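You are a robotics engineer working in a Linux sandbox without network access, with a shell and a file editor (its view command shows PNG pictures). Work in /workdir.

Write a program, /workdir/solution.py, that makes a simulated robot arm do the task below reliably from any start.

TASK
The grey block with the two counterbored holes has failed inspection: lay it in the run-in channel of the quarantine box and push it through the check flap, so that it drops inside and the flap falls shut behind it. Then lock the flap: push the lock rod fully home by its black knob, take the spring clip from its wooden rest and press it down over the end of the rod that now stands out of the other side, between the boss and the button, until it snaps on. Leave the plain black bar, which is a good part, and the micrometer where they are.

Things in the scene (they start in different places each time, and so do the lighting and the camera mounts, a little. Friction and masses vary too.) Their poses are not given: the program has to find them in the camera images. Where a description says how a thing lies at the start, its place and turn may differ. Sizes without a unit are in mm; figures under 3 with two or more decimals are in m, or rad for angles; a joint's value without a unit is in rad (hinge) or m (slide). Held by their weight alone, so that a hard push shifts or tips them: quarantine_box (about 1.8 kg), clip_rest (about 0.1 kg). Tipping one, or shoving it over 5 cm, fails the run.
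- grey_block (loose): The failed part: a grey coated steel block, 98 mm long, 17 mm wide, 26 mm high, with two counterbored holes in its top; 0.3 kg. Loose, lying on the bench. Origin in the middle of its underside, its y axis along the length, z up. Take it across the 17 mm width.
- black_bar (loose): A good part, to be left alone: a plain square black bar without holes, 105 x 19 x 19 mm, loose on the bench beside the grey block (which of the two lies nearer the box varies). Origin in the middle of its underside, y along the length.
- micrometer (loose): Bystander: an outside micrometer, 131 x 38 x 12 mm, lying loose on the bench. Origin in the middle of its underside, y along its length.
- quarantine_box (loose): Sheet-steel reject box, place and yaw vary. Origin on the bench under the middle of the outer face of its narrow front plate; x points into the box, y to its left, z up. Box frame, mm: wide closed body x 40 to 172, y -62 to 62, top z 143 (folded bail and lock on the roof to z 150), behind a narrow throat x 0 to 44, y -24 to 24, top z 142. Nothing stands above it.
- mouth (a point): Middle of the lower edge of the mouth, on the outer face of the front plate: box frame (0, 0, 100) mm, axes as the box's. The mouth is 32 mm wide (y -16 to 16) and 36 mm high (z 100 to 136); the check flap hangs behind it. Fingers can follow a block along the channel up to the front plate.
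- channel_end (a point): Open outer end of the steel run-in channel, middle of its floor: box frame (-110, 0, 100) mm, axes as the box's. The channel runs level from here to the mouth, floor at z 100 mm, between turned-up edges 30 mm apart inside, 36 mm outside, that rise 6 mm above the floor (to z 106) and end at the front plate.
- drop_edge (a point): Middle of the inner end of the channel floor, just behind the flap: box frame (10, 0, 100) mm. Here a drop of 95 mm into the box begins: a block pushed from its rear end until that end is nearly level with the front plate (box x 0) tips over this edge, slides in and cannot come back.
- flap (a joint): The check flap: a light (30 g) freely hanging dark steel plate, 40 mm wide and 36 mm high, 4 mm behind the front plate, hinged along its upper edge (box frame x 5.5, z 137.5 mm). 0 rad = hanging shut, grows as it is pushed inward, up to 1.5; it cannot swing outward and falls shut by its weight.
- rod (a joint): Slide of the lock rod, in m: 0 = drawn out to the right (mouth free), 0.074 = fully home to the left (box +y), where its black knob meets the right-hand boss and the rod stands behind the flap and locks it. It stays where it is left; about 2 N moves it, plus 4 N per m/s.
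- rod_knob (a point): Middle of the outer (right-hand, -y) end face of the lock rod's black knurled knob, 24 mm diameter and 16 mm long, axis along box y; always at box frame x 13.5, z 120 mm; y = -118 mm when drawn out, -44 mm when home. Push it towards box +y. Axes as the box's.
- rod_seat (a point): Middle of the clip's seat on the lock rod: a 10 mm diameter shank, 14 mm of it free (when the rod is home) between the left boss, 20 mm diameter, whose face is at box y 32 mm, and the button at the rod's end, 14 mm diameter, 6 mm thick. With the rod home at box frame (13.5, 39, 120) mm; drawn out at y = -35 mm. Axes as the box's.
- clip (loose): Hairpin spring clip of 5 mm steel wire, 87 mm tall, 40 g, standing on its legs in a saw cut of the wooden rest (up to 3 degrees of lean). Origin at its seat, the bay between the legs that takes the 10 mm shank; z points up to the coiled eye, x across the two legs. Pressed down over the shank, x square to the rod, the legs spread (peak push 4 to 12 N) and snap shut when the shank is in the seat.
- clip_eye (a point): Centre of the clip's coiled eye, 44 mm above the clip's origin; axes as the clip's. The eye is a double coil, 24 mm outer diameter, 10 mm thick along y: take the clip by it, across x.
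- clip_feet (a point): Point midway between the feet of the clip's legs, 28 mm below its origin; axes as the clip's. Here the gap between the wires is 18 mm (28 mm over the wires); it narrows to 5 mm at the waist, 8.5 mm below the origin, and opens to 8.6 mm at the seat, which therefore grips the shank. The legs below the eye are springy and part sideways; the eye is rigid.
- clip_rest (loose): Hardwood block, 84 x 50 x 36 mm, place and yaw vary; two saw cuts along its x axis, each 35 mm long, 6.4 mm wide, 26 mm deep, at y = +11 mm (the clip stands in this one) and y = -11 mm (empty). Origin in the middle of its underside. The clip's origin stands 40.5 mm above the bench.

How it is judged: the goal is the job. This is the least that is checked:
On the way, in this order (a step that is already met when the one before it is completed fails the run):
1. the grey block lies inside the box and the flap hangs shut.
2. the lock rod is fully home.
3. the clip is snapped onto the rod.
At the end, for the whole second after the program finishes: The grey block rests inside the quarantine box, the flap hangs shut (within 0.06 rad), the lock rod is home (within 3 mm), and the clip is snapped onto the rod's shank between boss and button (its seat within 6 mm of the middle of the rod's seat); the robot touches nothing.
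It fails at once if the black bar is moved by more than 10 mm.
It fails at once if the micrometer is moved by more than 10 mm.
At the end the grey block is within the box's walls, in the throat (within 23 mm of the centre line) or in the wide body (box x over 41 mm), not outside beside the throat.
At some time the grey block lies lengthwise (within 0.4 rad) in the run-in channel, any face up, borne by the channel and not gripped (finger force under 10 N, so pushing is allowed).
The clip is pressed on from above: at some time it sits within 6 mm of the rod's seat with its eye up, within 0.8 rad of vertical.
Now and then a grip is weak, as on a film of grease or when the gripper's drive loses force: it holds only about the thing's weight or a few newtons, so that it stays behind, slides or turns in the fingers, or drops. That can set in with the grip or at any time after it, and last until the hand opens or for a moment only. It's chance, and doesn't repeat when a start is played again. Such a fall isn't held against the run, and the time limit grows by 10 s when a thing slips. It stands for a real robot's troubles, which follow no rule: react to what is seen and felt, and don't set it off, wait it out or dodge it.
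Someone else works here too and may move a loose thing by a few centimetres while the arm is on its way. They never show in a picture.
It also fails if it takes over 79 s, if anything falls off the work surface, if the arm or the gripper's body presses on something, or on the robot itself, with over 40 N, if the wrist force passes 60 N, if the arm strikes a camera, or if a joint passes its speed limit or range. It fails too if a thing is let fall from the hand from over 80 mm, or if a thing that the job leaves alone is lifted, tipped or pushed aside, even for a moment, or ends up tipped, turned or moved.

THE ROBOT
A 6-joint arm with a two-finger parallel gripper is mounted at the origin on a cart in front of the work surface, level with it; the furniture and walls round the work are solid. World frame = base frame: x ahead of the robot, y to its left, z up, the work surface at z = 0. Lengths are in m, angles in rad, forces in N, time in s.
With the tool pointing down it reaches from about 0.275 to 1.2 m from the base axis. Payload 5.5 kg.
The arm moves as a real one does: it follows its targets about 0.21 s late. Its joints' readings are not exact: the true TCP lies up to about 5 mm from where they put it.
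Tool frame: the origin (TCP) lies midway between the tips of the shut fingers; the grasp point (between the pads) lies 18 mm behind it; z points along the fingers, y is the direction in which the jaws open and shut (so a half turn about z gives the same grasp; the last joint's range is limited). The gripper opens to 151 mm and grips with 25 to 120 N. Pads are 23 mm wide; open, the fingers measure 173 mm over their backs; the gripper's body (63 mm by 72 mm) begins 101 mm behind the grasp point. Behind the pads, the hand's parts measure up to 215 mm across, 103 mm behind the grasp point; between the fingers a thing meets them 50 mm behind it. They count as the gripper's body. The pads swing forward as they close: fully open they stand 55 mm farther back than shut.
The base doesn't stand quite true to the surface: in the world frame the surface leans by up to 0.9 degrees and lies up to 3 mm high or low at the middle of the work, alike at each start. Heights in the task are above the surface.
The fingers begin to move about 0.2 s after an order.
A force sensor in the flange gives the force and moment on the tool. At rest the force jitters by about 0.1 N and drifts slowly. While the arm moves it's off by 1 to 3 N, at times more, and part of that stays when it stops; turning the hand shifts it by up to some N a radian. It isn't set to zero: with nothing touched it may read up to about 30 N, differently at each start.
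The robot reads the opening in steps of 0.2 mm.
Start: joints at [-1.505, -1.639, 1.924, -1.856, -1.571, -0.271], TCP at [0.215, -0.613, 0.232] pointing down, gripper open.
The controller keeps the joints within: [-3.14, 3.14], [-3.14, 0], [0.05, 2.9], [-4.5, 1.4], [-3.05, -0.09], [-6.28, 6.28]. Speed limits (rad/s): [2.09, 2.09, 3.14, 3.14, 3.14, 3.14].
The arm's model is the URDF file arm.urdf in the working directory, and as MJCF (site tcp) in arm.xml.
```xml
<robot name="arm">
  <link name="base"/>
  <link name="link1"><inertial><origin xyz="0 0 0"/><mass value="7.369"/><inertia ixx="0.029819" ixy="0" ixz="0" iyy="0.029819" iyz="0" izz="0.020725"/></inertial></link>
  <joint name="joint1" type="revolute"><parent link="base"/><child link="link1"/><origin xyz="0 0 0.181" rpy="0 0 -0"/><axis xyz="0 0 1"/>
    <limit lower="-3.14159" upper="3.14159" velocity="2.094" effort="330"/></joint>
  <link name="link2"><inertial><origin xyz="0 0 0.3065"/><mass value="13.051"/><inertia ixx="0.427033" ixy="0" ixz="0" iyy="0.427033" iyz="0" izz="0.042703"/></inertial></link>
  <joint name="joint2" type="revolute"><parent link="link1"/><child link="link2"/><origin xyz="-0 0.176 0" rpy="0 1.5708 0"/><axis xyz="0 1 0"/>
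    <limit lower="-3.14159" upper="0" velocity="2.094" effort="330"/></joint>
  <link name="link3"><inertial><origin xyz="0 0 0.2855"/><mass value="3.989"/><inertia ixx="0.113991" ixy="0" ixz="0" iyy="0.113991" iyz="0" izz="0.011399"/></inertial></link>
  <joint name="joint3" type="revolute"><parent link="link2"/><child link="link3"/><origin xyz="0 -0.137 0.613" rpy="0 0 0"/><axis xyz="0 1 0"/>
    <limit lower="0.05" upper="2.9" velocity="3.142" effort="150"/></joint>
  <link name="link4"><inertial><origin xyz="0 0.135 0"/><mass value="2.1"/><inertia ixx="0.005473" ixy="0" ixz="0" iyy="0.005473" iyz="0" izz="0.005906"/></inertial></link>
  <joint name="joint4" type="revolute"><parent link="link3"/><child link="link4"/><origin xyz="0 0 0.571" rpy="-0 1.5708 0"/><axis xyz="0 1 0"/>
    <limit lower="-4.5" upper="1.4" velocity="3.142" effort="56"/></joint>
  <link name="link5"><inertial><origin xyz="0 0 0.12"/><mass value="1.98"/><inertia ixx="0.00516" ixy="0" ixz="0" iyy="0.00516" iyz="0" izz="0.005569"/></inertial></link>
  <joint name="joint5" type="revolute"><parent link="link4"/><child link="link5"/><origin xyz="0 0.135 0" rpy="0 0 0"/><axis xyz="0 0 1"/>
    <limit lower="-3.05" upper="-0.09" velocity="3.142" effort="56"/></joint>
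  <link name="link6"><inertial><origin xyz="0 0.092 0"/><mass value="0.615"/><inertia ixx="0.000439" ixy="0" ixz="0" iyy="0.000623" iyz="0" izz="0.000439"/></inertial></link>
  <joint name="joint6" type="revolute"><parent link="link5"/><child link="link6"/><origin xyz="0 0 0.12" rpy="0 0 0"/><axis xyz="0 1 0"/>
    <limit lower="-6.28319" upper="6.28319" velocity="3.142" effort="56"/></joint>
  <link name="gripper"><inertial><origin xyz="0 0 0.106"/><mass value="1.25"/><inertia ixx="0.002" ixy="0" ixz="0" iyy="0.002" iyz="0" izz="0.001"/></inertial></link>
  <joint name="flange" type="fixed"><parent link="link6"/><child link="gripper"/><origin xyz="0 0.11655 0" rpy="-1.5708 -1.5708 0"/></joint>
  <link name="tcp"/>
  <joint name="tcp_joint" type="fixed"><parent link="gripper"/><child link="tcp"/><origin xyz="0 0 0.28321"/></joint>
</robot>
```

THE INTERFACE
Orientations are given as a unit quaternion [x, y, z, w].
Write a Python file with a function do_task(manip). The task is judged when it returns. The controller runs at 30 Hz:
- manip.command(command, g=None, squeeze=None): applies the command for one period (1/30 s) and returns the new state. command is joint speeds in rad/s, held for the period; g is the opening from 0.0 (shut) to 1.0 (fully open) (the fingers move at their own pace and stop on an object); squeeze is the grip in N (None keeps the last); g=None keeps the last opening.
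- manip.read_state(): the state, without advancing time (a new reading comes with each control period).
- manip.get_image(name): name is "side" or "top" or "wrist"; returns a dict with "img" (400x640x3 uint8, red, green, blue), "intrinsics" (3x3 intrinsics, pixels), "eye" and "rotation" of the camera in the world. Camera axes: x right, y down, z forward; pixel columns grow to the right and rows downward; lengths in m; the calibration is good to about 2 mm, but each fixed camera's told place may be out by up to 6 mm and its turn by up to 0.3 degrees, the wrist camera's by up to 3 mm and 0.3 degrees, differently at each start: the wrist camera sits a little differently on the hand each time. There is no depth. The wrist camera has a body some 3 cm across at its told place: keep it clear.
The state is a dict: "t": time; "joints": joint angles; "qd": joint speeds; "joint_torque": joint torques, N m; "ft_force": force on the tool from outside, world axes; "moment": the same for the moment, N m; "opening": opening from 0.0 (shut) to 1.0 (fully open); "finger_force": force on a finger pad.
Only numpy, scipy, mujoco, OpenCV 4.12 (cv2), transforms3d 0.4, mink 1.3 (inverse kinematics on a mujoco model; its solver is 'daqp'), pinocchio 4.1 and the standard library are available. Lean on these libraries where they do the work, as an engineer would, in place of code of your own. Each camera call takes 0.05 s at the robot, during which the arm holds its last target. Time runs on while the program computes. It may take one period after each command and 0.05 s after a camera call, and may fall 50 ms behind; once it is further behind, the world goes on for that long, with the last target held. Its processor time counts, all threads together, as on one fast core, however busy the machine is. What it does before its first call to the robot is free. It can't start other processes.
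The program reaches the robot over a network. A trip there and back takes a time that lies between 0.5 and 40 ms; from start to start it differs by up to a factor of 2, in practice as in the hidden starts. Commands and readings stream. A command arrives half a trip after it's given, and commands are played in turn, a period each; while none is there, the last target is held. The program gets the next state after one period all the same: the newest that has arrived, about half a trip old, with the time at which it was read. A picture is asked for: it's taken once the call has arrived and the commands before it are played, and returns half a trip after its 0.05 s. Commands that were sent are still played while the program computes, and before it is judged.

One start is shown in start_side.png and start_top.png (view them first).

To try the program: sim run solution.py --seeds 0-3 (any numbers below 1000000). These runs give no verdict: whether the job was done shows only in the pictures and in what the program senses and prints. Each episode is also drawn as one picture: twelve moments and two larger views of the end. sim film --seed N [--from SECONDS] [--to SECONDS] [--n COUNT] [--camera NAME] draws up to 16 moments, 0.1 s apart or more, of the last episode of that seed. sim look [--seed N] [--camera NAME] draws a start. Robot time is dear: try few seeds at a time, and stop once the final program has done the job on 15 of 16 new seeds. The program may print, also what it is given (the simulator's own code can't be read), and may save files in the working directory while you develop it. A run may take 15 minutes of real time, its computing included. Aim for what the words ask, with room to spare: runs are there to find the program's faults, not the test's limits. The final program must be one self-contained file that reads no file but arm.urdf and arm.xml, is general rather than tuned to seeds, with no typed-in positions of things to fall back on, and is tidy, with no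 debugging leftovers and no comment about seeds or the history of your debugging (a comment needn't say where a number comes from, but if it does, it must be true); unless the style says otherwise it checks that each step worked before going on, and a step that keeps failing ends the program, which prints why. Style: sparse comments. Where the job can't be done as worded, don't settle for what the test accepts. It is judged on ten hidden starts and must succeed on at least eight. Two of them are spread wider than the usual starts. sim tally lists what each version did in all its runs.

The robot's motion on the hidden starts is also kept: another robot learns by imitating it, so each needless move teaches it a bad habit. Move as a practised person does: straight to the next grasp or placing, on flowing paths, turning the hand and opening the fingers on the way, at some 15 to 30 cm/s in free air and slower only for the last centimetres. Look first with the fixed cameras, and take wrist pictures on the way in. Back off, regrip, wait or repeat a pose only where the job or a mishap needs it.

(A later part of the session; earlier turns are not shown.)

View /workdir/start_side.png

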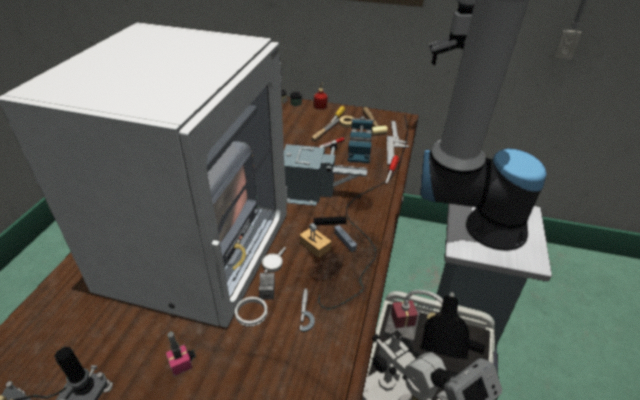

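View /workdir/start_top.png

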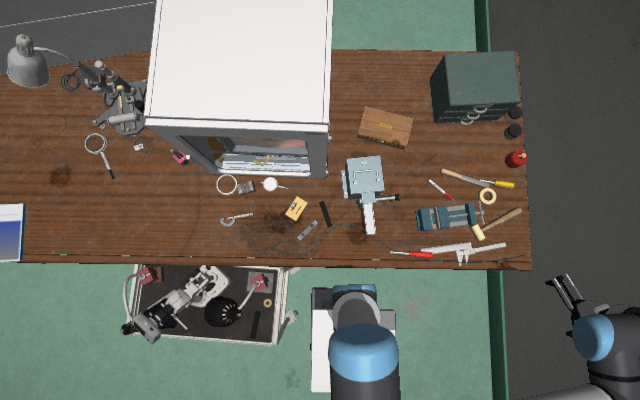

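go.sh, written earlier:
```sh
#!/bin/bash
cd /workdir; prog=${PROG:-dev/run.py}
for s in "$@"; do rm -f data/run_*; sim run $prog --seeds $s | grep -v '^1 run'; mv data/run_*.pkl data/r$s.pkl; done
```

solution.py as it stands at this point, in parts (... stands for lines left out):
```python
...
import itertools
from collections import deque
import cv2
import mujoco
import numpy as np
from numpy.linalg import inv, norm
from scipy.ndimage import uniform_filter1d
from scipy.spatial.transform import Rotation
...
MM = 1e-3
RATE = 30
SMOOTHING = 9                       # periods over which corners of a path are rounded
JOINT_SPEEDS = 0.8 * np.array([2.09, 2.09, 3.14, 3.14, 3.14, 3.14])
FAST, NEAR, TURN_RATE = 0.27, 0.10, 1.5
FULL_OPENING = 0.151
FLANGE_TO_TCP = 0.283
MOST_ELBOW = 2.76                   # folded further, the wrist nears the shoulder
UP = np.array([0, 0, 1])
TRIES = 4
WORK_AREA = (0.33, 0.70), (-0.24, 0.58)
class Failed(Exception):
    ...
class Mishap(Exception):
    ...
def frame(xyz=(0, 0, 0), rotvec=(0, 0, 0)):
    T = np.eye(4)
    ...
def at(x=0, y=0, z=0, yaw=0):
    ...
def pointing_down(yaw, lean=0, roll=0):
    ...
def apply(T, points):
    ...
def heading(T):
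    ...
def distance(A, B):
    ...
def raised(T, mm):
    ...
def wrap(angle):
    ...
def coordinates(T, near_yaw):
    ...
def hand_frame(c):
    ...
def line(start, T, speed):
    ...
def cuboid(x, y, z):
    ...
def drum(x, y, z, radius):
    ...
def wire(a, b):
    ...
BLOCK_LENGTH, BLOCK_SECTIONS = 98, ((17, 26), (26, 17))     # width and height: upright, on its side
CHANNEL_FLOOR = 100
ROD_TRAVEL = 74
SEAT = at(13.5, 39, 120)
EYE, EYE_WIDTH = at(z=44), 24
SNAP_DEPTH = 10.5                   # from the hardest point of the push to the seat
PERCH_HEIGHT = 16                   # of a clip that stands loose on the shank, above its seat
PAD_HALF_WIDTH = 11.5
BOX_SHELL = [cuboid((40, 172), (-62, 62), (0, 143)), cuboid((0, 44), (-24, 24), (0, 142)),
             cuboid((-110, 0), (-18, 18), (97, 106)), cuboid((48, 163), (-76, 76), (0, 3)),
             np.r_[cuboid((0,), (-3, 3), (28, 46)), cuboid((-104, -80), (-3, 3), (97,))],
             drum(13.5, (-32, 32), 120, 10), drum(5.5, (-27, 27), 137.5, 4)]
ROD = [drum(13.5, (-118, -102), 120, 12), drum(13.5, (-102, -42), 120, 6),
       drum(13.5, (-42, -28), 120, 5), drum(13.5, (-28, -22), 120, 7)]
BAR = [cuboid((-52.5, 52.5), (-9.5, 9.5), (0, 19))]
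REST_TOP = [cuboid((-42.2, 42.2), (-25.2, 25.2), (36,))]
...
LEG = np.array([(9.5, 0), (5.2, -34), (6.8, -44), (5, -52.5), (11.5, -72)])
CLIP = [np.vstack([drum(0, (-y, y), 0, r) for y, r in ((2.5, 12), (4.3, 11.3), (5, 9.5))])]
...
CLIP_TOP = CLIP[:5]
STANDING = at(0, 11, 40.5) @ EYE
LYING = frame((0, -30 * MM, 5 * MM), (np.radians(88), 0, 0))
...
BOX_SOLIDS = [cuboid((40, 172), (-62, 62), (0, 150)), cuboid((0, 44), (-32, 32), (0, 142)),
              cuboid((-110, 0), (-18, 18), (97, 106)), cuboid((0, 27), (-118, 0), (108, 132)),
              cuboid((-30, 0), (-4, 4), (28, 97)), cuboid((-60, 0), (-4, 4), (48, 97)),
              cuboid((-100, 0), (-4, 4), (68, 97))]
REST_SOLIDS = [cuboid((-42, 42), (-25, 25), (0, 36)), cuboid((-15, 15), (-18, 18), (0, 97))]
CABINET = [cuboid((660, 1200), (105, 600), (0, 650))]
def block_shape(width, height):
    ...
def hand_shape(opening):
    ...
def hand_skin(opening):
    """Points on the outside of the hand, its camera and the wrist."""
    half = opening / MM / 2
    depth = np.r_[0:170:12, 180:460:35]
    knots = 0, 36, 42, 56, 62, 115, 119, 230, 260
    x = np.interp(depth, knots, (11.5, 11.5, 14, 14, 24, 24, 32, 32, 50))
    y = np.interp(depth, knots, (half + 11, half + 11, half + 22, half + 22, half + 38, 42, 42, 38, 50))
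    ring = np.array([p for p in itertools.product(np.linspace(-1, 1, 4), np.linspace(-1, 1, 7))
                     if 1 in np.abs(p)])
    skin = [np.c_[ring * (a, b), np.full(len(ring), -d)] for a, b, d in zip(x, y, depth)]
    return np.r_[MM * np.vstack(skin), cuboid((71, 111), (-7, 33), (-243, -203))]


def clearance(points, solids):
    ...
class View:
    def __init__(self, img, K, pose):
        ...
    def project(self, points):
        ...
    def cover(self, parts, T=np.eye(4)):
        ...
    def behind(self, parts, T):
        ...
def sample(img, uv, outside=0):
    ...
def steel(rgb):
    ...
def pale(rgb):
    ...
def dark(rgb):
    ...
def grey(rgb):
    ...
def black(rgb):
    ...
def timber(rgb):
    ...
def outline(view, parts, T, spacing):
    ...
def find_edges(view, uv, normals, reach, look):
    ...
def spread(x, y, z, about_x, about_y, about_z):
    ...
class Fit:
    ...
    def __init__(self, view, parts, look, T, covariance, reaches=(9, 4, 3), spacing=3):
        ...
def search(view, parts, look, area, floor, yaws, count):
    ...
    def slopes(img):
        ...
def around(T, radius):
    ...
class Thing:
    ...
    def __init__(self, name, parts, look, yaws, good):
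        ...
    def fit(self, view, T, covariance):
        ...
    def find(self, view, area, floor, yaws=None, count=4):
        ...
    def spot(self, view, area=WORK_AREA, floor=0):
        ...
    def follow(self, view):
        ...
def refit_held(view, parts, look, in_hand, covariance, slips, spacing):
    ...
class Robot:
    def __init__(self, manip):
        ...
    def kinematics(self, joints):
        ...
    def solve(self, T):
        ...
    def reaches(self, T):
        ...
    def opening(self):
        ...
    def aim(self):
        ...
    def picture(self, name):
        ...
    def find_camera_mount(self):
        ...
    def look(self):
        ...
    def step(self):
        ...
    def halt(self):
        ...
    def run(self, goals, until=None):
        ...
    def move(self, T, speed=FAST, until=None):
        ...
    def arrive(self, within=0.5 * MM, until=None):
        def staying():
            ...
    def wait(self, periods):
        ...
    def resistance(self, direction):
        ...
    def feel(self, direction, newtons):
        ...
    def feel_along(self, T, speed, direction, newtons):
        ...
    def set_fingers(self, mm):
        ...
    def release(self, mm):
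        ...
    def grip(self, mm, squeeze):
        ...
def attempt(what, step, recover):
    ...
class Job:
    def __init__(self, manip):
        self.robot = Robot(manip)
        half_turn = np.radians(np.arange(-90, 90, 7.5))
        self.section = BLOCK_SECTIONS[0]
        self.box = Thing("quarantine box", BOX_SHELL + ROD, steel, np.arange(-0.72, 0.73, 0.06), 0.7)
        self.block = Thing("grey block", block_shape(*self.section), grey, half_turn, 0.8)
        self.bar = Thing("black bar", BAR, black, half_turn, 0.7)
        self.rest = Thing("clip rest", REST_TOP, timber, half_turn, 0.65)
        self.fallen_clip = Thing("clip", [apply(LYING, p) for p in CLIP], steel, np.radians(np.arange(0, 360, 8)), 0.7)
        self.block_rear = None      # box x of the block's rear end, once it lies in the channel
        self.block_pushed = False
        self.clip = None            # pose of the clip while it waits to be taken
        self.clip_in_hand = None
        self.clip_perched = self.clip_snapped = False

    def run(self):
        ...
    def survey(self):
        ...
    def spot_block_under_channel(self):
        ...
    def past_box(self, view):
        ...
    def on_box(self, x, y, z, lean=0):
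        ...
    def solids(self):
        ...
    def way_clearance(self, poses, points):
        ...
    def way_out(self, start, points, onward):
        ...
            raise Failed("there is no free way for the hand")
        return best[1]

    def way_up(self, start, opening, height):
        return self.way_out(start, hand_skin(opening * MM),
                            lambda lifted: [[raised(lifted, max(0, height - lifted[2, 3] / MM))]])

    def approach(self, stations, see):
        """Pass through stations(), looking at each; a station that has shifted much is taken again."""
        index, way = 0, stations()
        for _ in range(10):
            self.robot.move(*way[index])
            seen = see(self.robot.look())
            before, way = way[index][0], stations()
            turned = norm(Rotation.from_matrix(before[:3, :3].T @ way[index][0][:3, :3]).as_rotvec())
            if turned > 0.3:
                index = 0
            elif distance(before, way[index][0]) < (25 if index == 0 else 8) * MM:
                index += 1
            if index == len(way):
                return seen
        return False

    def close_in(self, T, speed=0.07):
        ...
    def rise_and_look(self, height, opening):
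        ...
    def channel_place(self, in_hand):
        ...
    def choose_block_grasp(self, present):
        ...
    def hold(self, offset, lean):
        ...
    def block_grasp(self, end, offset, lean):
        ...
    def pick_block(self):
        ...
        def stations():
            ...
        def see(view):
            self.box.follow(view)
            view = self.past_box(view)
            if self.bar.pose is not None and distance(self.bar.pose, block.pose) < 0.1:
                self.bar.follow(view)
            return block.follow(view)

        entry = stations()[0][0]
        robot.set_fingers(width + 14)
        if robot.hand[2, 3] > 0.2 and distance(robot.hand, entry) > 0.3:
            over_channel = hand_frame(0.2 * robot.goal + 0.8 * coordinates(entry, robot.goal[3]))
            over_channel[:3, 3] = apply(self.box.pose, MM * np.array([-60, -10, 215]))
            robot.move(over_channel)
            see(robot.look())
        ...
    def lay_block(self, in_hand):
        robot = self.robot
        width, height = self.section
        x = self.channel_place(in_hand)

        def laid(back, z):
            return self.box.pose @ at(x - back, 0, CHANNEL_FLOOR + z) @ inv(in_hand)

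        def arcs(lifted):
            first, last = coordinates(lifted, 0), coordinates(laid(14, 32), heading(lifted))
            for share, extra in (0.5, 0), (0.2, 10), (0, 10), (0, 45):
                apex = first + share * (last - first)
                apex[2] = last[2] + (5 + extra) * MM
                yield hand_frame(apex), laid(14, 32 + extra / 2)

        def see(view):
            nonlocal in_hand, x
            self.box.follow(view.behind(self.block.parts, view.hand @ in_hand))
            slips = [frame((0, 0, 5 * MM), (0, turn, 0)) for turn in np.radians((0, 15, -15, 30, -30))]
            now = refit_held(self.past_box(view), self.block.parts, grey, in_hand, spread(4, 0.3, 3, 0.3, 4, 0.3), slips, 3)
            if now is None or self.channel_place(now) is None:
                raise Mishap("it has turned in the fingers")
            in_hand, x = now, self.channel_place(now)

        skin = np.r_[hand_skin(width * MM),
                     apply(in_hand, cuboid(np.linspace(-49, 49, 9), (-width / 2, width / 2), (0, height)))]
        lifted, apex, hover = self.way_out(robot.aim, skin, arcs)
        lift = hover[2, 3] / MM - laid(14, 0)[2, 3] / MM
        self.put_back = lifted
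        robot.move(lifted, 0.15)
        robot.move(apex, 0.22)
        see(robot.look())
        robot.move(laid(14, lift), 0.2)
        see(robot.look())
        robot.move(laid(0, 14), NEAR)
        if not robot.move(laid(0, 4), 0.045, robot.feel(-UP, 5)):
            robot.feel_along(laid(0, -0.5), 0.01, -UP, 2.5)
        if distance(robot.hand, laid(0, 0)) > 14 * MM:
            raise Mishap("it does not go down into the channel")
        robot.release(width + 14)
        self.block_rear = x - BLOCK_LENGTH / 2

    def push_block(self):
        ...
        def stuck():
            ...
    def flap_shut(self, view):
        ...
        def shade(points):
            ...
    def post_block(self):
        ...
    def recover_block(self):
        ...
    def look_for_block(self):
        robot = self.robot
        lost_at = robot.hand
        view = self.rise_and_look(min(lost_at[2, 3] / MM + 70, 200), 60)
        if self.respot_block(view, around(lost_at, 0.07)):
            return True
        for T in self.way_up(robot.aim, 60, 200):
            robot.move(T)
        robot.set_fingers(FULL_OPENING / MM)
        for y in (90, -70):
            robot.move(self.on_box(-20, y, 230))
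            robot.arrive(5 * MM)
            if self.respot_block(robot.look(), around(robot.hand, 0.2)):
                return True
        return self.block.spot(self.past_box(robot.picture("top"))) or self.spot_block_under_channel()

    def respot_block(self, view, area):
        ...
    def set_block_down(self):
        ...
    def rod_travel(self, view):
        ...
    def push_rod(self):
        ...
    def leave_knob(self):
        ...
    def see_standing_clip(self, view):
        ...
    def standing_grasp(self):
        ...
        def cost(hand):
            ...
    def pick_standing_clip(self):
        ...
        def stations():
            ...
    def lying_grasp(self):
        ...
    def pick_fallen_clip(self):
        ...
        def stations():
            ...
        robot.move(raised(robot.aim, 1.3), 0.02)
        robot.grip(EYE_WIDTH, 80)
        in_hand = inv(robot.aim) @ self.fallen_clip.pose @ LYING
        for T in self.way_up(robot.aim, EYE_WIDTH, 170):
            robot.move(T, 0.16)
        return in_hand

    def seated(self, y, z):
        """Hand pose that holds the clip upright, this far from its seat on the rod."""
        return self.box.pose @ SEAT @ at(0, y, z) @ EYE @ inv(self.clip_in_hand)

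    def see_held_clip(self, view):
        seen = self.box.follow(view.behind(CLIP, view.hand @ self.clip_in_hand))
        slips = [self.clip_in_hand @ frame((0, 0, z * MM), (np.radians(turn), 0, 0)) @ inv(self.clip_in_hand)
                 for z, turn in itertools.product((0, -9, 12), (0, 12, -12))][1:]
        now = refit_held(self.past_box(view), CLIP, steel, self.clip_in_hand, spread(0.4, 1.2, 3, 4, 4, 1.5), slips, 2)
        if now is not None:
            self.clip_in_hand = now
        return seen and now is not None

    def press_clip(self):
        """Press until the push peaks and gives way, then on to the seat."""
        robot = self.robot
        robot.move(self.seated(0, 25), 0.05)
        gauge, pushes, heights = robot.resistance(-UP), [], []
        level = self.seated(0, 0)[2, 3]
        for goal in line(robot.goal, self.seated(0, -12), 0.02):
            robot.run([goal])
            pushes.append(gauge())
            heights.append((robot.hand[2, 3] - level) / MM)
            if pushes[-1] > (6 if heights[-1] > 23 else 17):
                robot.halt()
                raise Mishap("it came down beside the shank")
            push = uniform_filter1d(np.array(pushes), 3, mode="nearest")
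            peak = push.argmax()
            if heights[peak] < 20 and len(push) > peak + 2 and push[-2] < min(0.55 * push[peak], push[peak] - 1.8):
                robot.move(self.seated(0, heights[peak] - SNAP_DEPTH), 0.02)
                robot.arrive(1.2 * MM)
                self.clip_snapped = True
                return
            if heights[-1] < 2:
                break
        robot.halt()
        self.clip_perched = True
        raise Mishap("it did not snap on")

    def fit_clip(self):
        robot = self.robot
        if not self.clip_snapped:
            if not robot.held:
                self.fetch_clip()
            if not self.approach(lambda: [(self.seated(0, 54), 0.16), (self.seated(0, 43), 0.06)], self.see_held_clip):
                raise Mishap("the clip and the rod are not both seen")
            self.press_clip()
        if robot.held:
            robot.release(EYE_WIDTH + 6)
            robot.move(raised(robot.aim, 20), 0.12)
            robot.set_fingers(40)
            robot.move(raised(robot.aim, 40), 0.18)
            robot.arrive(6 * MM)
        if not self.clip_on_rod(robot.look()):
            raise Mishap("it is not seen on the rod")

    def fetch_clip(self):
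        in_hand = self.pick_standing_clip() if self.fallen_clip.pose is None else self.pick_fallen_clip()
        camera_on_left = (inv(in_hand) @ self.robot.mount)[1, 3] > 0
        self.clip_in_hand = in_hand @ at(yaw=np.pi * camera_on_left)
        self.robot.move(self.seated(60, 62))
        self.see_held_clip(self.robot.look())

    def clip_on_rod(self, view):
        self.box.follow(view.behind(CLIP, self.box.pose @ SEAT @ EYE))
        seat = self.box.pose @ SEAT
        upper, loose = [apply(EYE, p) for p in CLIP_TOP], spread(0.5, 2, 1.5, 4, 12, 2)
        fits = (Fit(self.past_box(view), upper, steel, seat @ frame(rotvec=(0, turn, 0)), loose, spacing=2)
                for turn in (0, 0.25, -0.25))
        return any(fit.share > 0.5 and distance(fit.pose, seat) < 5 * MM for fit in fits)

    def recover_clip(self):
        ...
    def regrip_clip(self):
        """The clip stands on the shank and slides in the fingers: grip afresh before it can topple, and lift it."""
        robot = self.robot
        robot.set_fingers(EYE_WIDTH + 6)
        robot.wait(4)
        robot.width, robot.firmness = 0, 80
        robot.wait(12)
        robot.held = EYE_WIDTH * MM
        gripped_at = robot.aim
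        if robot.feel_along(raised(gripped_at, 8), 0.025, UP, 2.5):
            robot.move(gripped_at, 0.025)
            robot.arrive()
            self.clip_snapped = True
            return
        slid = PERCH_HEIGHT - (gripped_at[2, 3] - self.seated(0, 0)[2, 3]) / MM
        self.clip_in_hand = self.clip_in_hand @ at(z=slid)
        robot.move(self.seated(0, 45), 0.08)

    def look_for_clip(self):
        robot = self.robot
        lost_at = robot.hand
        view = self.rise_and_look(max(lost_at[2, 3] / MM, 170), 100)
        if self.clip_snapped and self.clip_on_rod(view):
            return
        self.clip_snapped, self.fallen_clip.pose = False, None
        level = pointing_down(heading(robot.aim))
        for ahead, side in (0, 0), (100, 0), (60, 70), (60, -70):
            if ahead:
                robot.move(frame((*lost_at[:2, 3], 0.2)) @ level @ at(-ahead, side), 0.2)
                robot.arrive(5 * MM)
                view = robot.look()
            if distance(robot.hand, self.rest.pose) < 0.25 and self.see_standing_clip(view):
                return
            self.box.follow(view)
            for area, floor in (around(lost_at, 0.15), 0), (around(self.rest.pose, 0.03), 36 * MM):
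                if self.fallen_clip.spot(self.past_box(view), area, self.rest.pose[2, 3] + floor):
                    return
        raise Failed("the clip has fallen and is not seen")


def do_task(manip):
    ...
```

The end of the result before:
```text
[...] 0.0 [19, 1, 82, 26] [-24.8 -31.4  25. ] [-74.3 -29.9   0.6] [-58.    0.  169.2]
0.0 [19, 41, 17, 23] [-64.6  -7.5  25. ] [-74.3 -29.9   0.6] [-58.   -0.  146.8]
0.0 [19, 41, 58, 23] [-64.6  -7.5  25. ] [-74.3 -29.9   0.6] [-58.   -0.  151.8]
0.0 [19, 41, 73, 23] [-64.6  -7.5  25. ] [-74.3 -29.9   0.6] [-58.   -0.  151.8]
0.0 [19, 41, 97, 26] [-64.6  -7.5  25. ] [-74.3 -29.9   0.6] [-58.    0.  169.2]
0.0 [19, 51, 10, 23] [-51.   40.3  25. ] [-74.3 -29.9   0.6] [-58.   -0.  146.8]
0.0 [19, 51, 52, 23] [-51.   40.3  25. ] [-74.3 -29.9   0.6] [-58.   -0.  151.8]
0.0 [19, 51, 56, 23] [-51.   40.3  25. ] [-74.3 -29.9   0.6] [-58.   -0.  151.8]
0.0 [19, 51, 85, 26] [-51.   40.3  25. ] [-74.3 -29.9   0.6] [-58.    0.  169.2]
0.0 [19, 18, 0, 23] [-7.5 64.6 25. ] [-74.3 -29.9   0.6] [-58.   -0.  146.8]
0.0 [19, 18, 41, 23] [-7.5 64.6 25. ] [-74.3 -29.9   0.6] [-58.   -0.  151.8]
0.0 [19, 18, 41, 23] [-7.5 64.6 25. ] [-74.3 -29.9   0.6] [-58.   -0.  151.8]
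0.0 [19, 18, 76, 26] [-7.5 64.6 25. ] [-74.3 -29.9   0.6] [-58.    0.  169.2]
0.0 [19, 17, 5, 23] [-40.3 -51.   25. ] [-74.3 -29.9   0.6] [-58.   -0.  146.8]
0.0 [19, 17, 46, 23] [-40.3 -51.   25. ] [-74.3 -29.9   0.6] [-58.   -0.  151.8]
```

```bash
cd /workdir; python3 - <<'E'
s=open('solution.py').read()
def rep(a,b):
    global s
    assert s.count(a)==1,(s.count(a),a); s=s.replace(a,b)
rep('''    skin = [np.c_[ring * (a, b), np.full(len(ring), -d)] for a, b, d in zip(x, y, depth)]
''','''    circle = ring / norm(ring, axis=1, keepdims=True)
    skin = [np.c_[(circle if d > 240 else ring) * (a, b), np.full(len(ring), -d)] for a, b, d in zip(x, y, depth)]
''')
rep("32, 32, 50))","32, 32, 52))");rep("42, 42, 38, 50))","42, 42, 38, 52))")
rep("knots = 0, 36, 42, 56, 62, 115, 119, 230, 260","knots = 0, 36, 42, 56, 62, 115, 119, 230, 245")
rep('''    def approach(self, stations, see):
        """Pass through stations(), looking at each; a station that has shifted much is taken again."""
        index, way = 0, stations()
        for _ in range(10):
            self.robot.move(*way[index])
''','''    def travel(self, T, speed=FAST):
        """Head for T: straight if that is clear, else round the cabinet or over the box."""
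        robot = self.robot
        start, skin = robot.aim, hand_skin(max(robot.width, robot.held or 0))
        enough = min(18 * MM, *(0.8 * clearance(apply(end, skin), self.solids()) for end in (start, T)))
        change = coordinates(T, robot.goal[3]) - robot.goal
        detours = [[at(-back, 0, up) @ hand_frame(robot.goal + share * change), T]
                   for back, up in ((30, 0), (0, 50), (65, 0), (65, 50), (110, 70)) for share in (0.5, 0.8, 0.15)]
        best = 0, None
        for way in [[T]] + detours:
            room = self.way_clearance([start, *way], skin)
            if room > best[0] and robot.reaches(way[0]):
                best = room, way
            if best[0] > enough:
                break
        if best[1] is None:
            raise Failed("there is no free way for the hand")
        for pose in best[1]:
            robot.move(pose, speed)

    def approach(self, stations, see):
        """Pass through stations(), looking at each; a station that has shifted much is taken again."""
        index, way = 0, stations()
        if distance(self.robot.aim, way[1][0]) < 45 * MM:
            index = 1
        for count in range(10):
            (self.robot.move if index and count else self.travel)(*way[index])
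''')
rep('''            first, last = coordinates(lifted, 0), coordinates(laid(14, 32), heading(lifted))
            for share, extra in (0.5, 0), (0.2, 10), (0, 10), (0, 45):
                apex = first + share * (last - first)
                apex[2] = last[2] + (5 + extra) * MM
                yield hand_frame(apex), laid(14, 32 + extra / 2)
''','''            first, last = coordinates(lifted, 0), coordinates(laid(14, 32), heading(lifted))

            def apex(share, extra, upright=False):
                c = first + share * (last - first)
                c[2], c[4] = last[2] + (5 + extra) * MM, 0 if upright else c[4]
                return hand_frame(c)

            for share, extra in (0.5, 0), (0.2, 10), (0, 10), (0, 45):
                yield apex(share, extra), laid(14, 32 + extra / 2)
            yield apex(0, 10), apex(0.25, 60, True), apex(0.9, 60, True), laid(14, 60)
''')
rep('''        lifted, apex, hover = self.way_out(robot.aim, skin, arcs)
''','''        lifted, *apexes, hover = self.way_out(robot.aim, skin, arcs)
''')
rep('''        robot.move(apex, 0.22)
''','''        for apex in apexes:
            robot.move(apex, 0.22)
''')
rep('''            robot.move(over_channel)
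''','''            self.travel(over_channel)
''')
rep('''            robot.move(self.on_box(-20, y, 230))
''','''            self.travel(self.on_box(-70, y, 230))
''')
rep("for y in (90, -70):","for y in (70, -70):")
rep('''    def seated(self, y, z):
        """Hand pose that holds the clip upright, this far from its seat on the rod."""
        return self.box.pose @ SEAT @ at(0, y, z) @ EYE @ inv(self.clip_in_hand)
''','''    def seat(self):
        return self.box.pose @ SEAT @ frame(rotvec=(0, -self.seat_tilt, 0))

    def seated(self, z, x=0, y=0):
        """Hand pose that holds the clip this far above its seat on the rod."""
        return self.seat() @ at(x, y, z) @ EYE @ inv(self.clip_in_hand)

    def seat_stations(self):
        """The way down to the rod, tipped about it and swung wide if the cabinet is near."""
        skin = hand_skin(40 * MM)

        def clear(*poses):
            return all(clearance(apply(T, skin), [(np.eye(4), CABINET)]) > 15 * MM for T in poses)

        while self.seat_tilt < 0.4 and not clear(self.seated(0), self.seated(60)):
            self.seat_tilt += 0.1
        ways_in = [self.seated(62, x, y) for x, y in ((0, 55), (-35, 40), (-55, 15))]
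        way_in = next((T for T in ways_in if clear(T)), ways_in[-1])
        return [(way_in, FAST), (self.seated(54), 0.16), (self.seated(43), 0.06)]
''')
rep('''        robot.move(self.seated(0, 25), 0.05)
        gauge, pushes, heights = robot.resistance(-UP), [], []
        level = self.seated(0, 0)[2, 3]
        for goal in line(robot.goal, self.seated(0, -12), 0.02):
            robot.run([goal])
            pushes.append(gauge())
            heights.append((robot.hand[2, 3] - level) / MM)
''','''        robot.move(self.seated(25), 0.05)
        gauge, pushes, heights = robot.resistance(-self.seat()[:3, 2]), [], []
        for goal in line(robot.goal, self.seated(-12), 0.02):
            robot.run([goal])
            pushes.append(gauge())
            heights.append(self.height_over_seat())
''')
rep("self.seated(0, heights[peak] - SNAP_DEPTH)","self.seated(heights[peak] - SNAP_DEPTH)")
rep('''    def press_clip(self):''','''    def height_over_seat(self):
        return (self.robot.hand - self.seated(0))[:3, 3] @ self.seat()[:3, 2] / MM

    def press_clip(self):''')
rep('''            if not self.approach(lambda: [(self.seated(0, 54), 0.16), (self.seated(0, 43), 0.06)], self.see_held_clip):''','''            if not self.approach(self.seat_stations, self.see_held_clip):''')
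rep('''            robot.move(raised(robot.aim, 20), 0.12)
            robot.set_fingers(40)
            robot.move(raised(robot.aim, 40), 0.18)
''','''            robot.move(self.seated(20), 0.12)
            robot.set_fingers(40)
            robot.move(self.seated(60), 0.18)
''')
rep('''        self.robot.move(self.seated(60, 62))
        self.see_held_clip(self.robot.look())
''','')
rep('''        self.box.follow(view.behind(CLIP, self.box.pose @ SEAT @ EYE))
        seat = self.box.pose @ SEAT
''','''        self.box.follow(view.behind(CLIP, self.seat() @ EYE))
        seat = self.seat()
''')
rep('''        gripped_at = robot.aim
        if robot.feel_along(raised(gripped_at, 8), 0.025, UP, 2.5):
            robot.move(gripped_at, 0.025)
''','''        height = self.height_over_seat()
        if robot.feel_along(self.seated(height + 8), 0.025, self.seat()[:3, 2], 2.5):
            robot.move(self.seated(height), 0.025)
''')
rep('''        slid = PERCH_HEIGHT - (gripped_at[2, 3] - self.seated(0, 0)[2, 3]) / MM
        self.clip_in_hand = self.clip_in_hand @ at(z=slid)
        robot.move(self.seated(0, 45), 0.08)
''','''        self.clip_in_hand = self.clip_in_hand @ at(z=PERCH_HEIGHT - height)
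        robot.move(self.seated(45), 0.08)
''')
rep('''                robot.move(frame((*lost_at[:2, 3], 0.2)) @ level @ at(-ahead, side), 0.2)
''','''                further = frame((*lost_at[:2, 3], 0.22)) @ level @ at(-ahead, side)
                further[0, 3] = min(further[0, 3], CABINET[0][0, 0] - 0.12)
                self.travel(further, 0.2)
''')
rep('''        self.clip_in_hand = None
''','''        self.clip_in_hand = None
        self.seat_tilt = 0
''')
open('solution.py','w').write(s)
E
dev/go.sh 11; cd dev; python3 show.py 11 | awk '$2<14' | grep -v "steel 11"
```

View /workdir/pics/a.png

View /workdir/pics/b.png

```text
seed 11: ran (35.18 s, 0.72 s of it while the program computed)
  peaks (forces smoothed over 0.04 s; joint_speed as a share of its limit): {'wrist_N': 34.16, 'joint_speed': 0.49}
  printed:
    Posting the grey block: it has turned in the fingers
    Done: the block is in the box, the rod is home and the clip is on.
seed 11 drawn, picture: /workdir/pics/film_51_11.png
0 0.0 dark 2 0.96 153 [ -3.    0.9 -54. ] [ 0.1 -0.  -0. ] 
3 3.4 grey 1 0.94 67 [533.2  11.8   0.1] [33.2 -0.   0.1] 
4 3.7 grey 1 0.95 72 [532.1  11.3  -0.2] [33.   0.   0.1] 
5 4.4 grey 1 0.95 81 [531.8   9.5  -1.8] [33.2  0.  -0.1] 
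6 4.7 grey 1 0.95 70 [532.3   9.4  -1.9] [33.2  0.  -0. ] 
7 5.1 grey 1 0.95 69 [533.4   9.6  -2. ] [33.3  0.1 -0. ] 
8 7.3 grey 1 0.63 34 [498.4  61.5  67.7] [33.3  0.1  0. ] inhand [-17.    0.   27.4] [180. -30. 180.]
8 7.3 grey 1 0.65 33 [499.9  62.4  65.2] [33.3  1.   0. ] inhand [-17.3  -0.1  30.5] [ 179.9  -31.  -179.9]
8 7.3 grey 1 0.70 29 [495.9  59.8  57. ] [33.3 14.4  0. ] inhand [-9.1 -0.  35.2] [ 180.   -44.3 -180. ]
8 7.3 grey 1 0.51 39 [502.2  63.9  73.3] [ 33.4 -12.9   0. ] inhand [-23.7  -0.1  24.8] [ 179.9  -17.  -180. ]
8 7.3 grey 1 0.75 28 [490.2  56.1  50.2] [33.2 26.7 -0. ] inhand [ 0.2 -0.  37.7] [-179.9  -56.6  179.9]
8 7.3 grey 1 0.49 43 [503.1  64.4  80.6] [ 33.4 -29.3  -0. ] inhand [-28.3  -0.1  19. ] [ 179.9   -0.7 -180. ]
```

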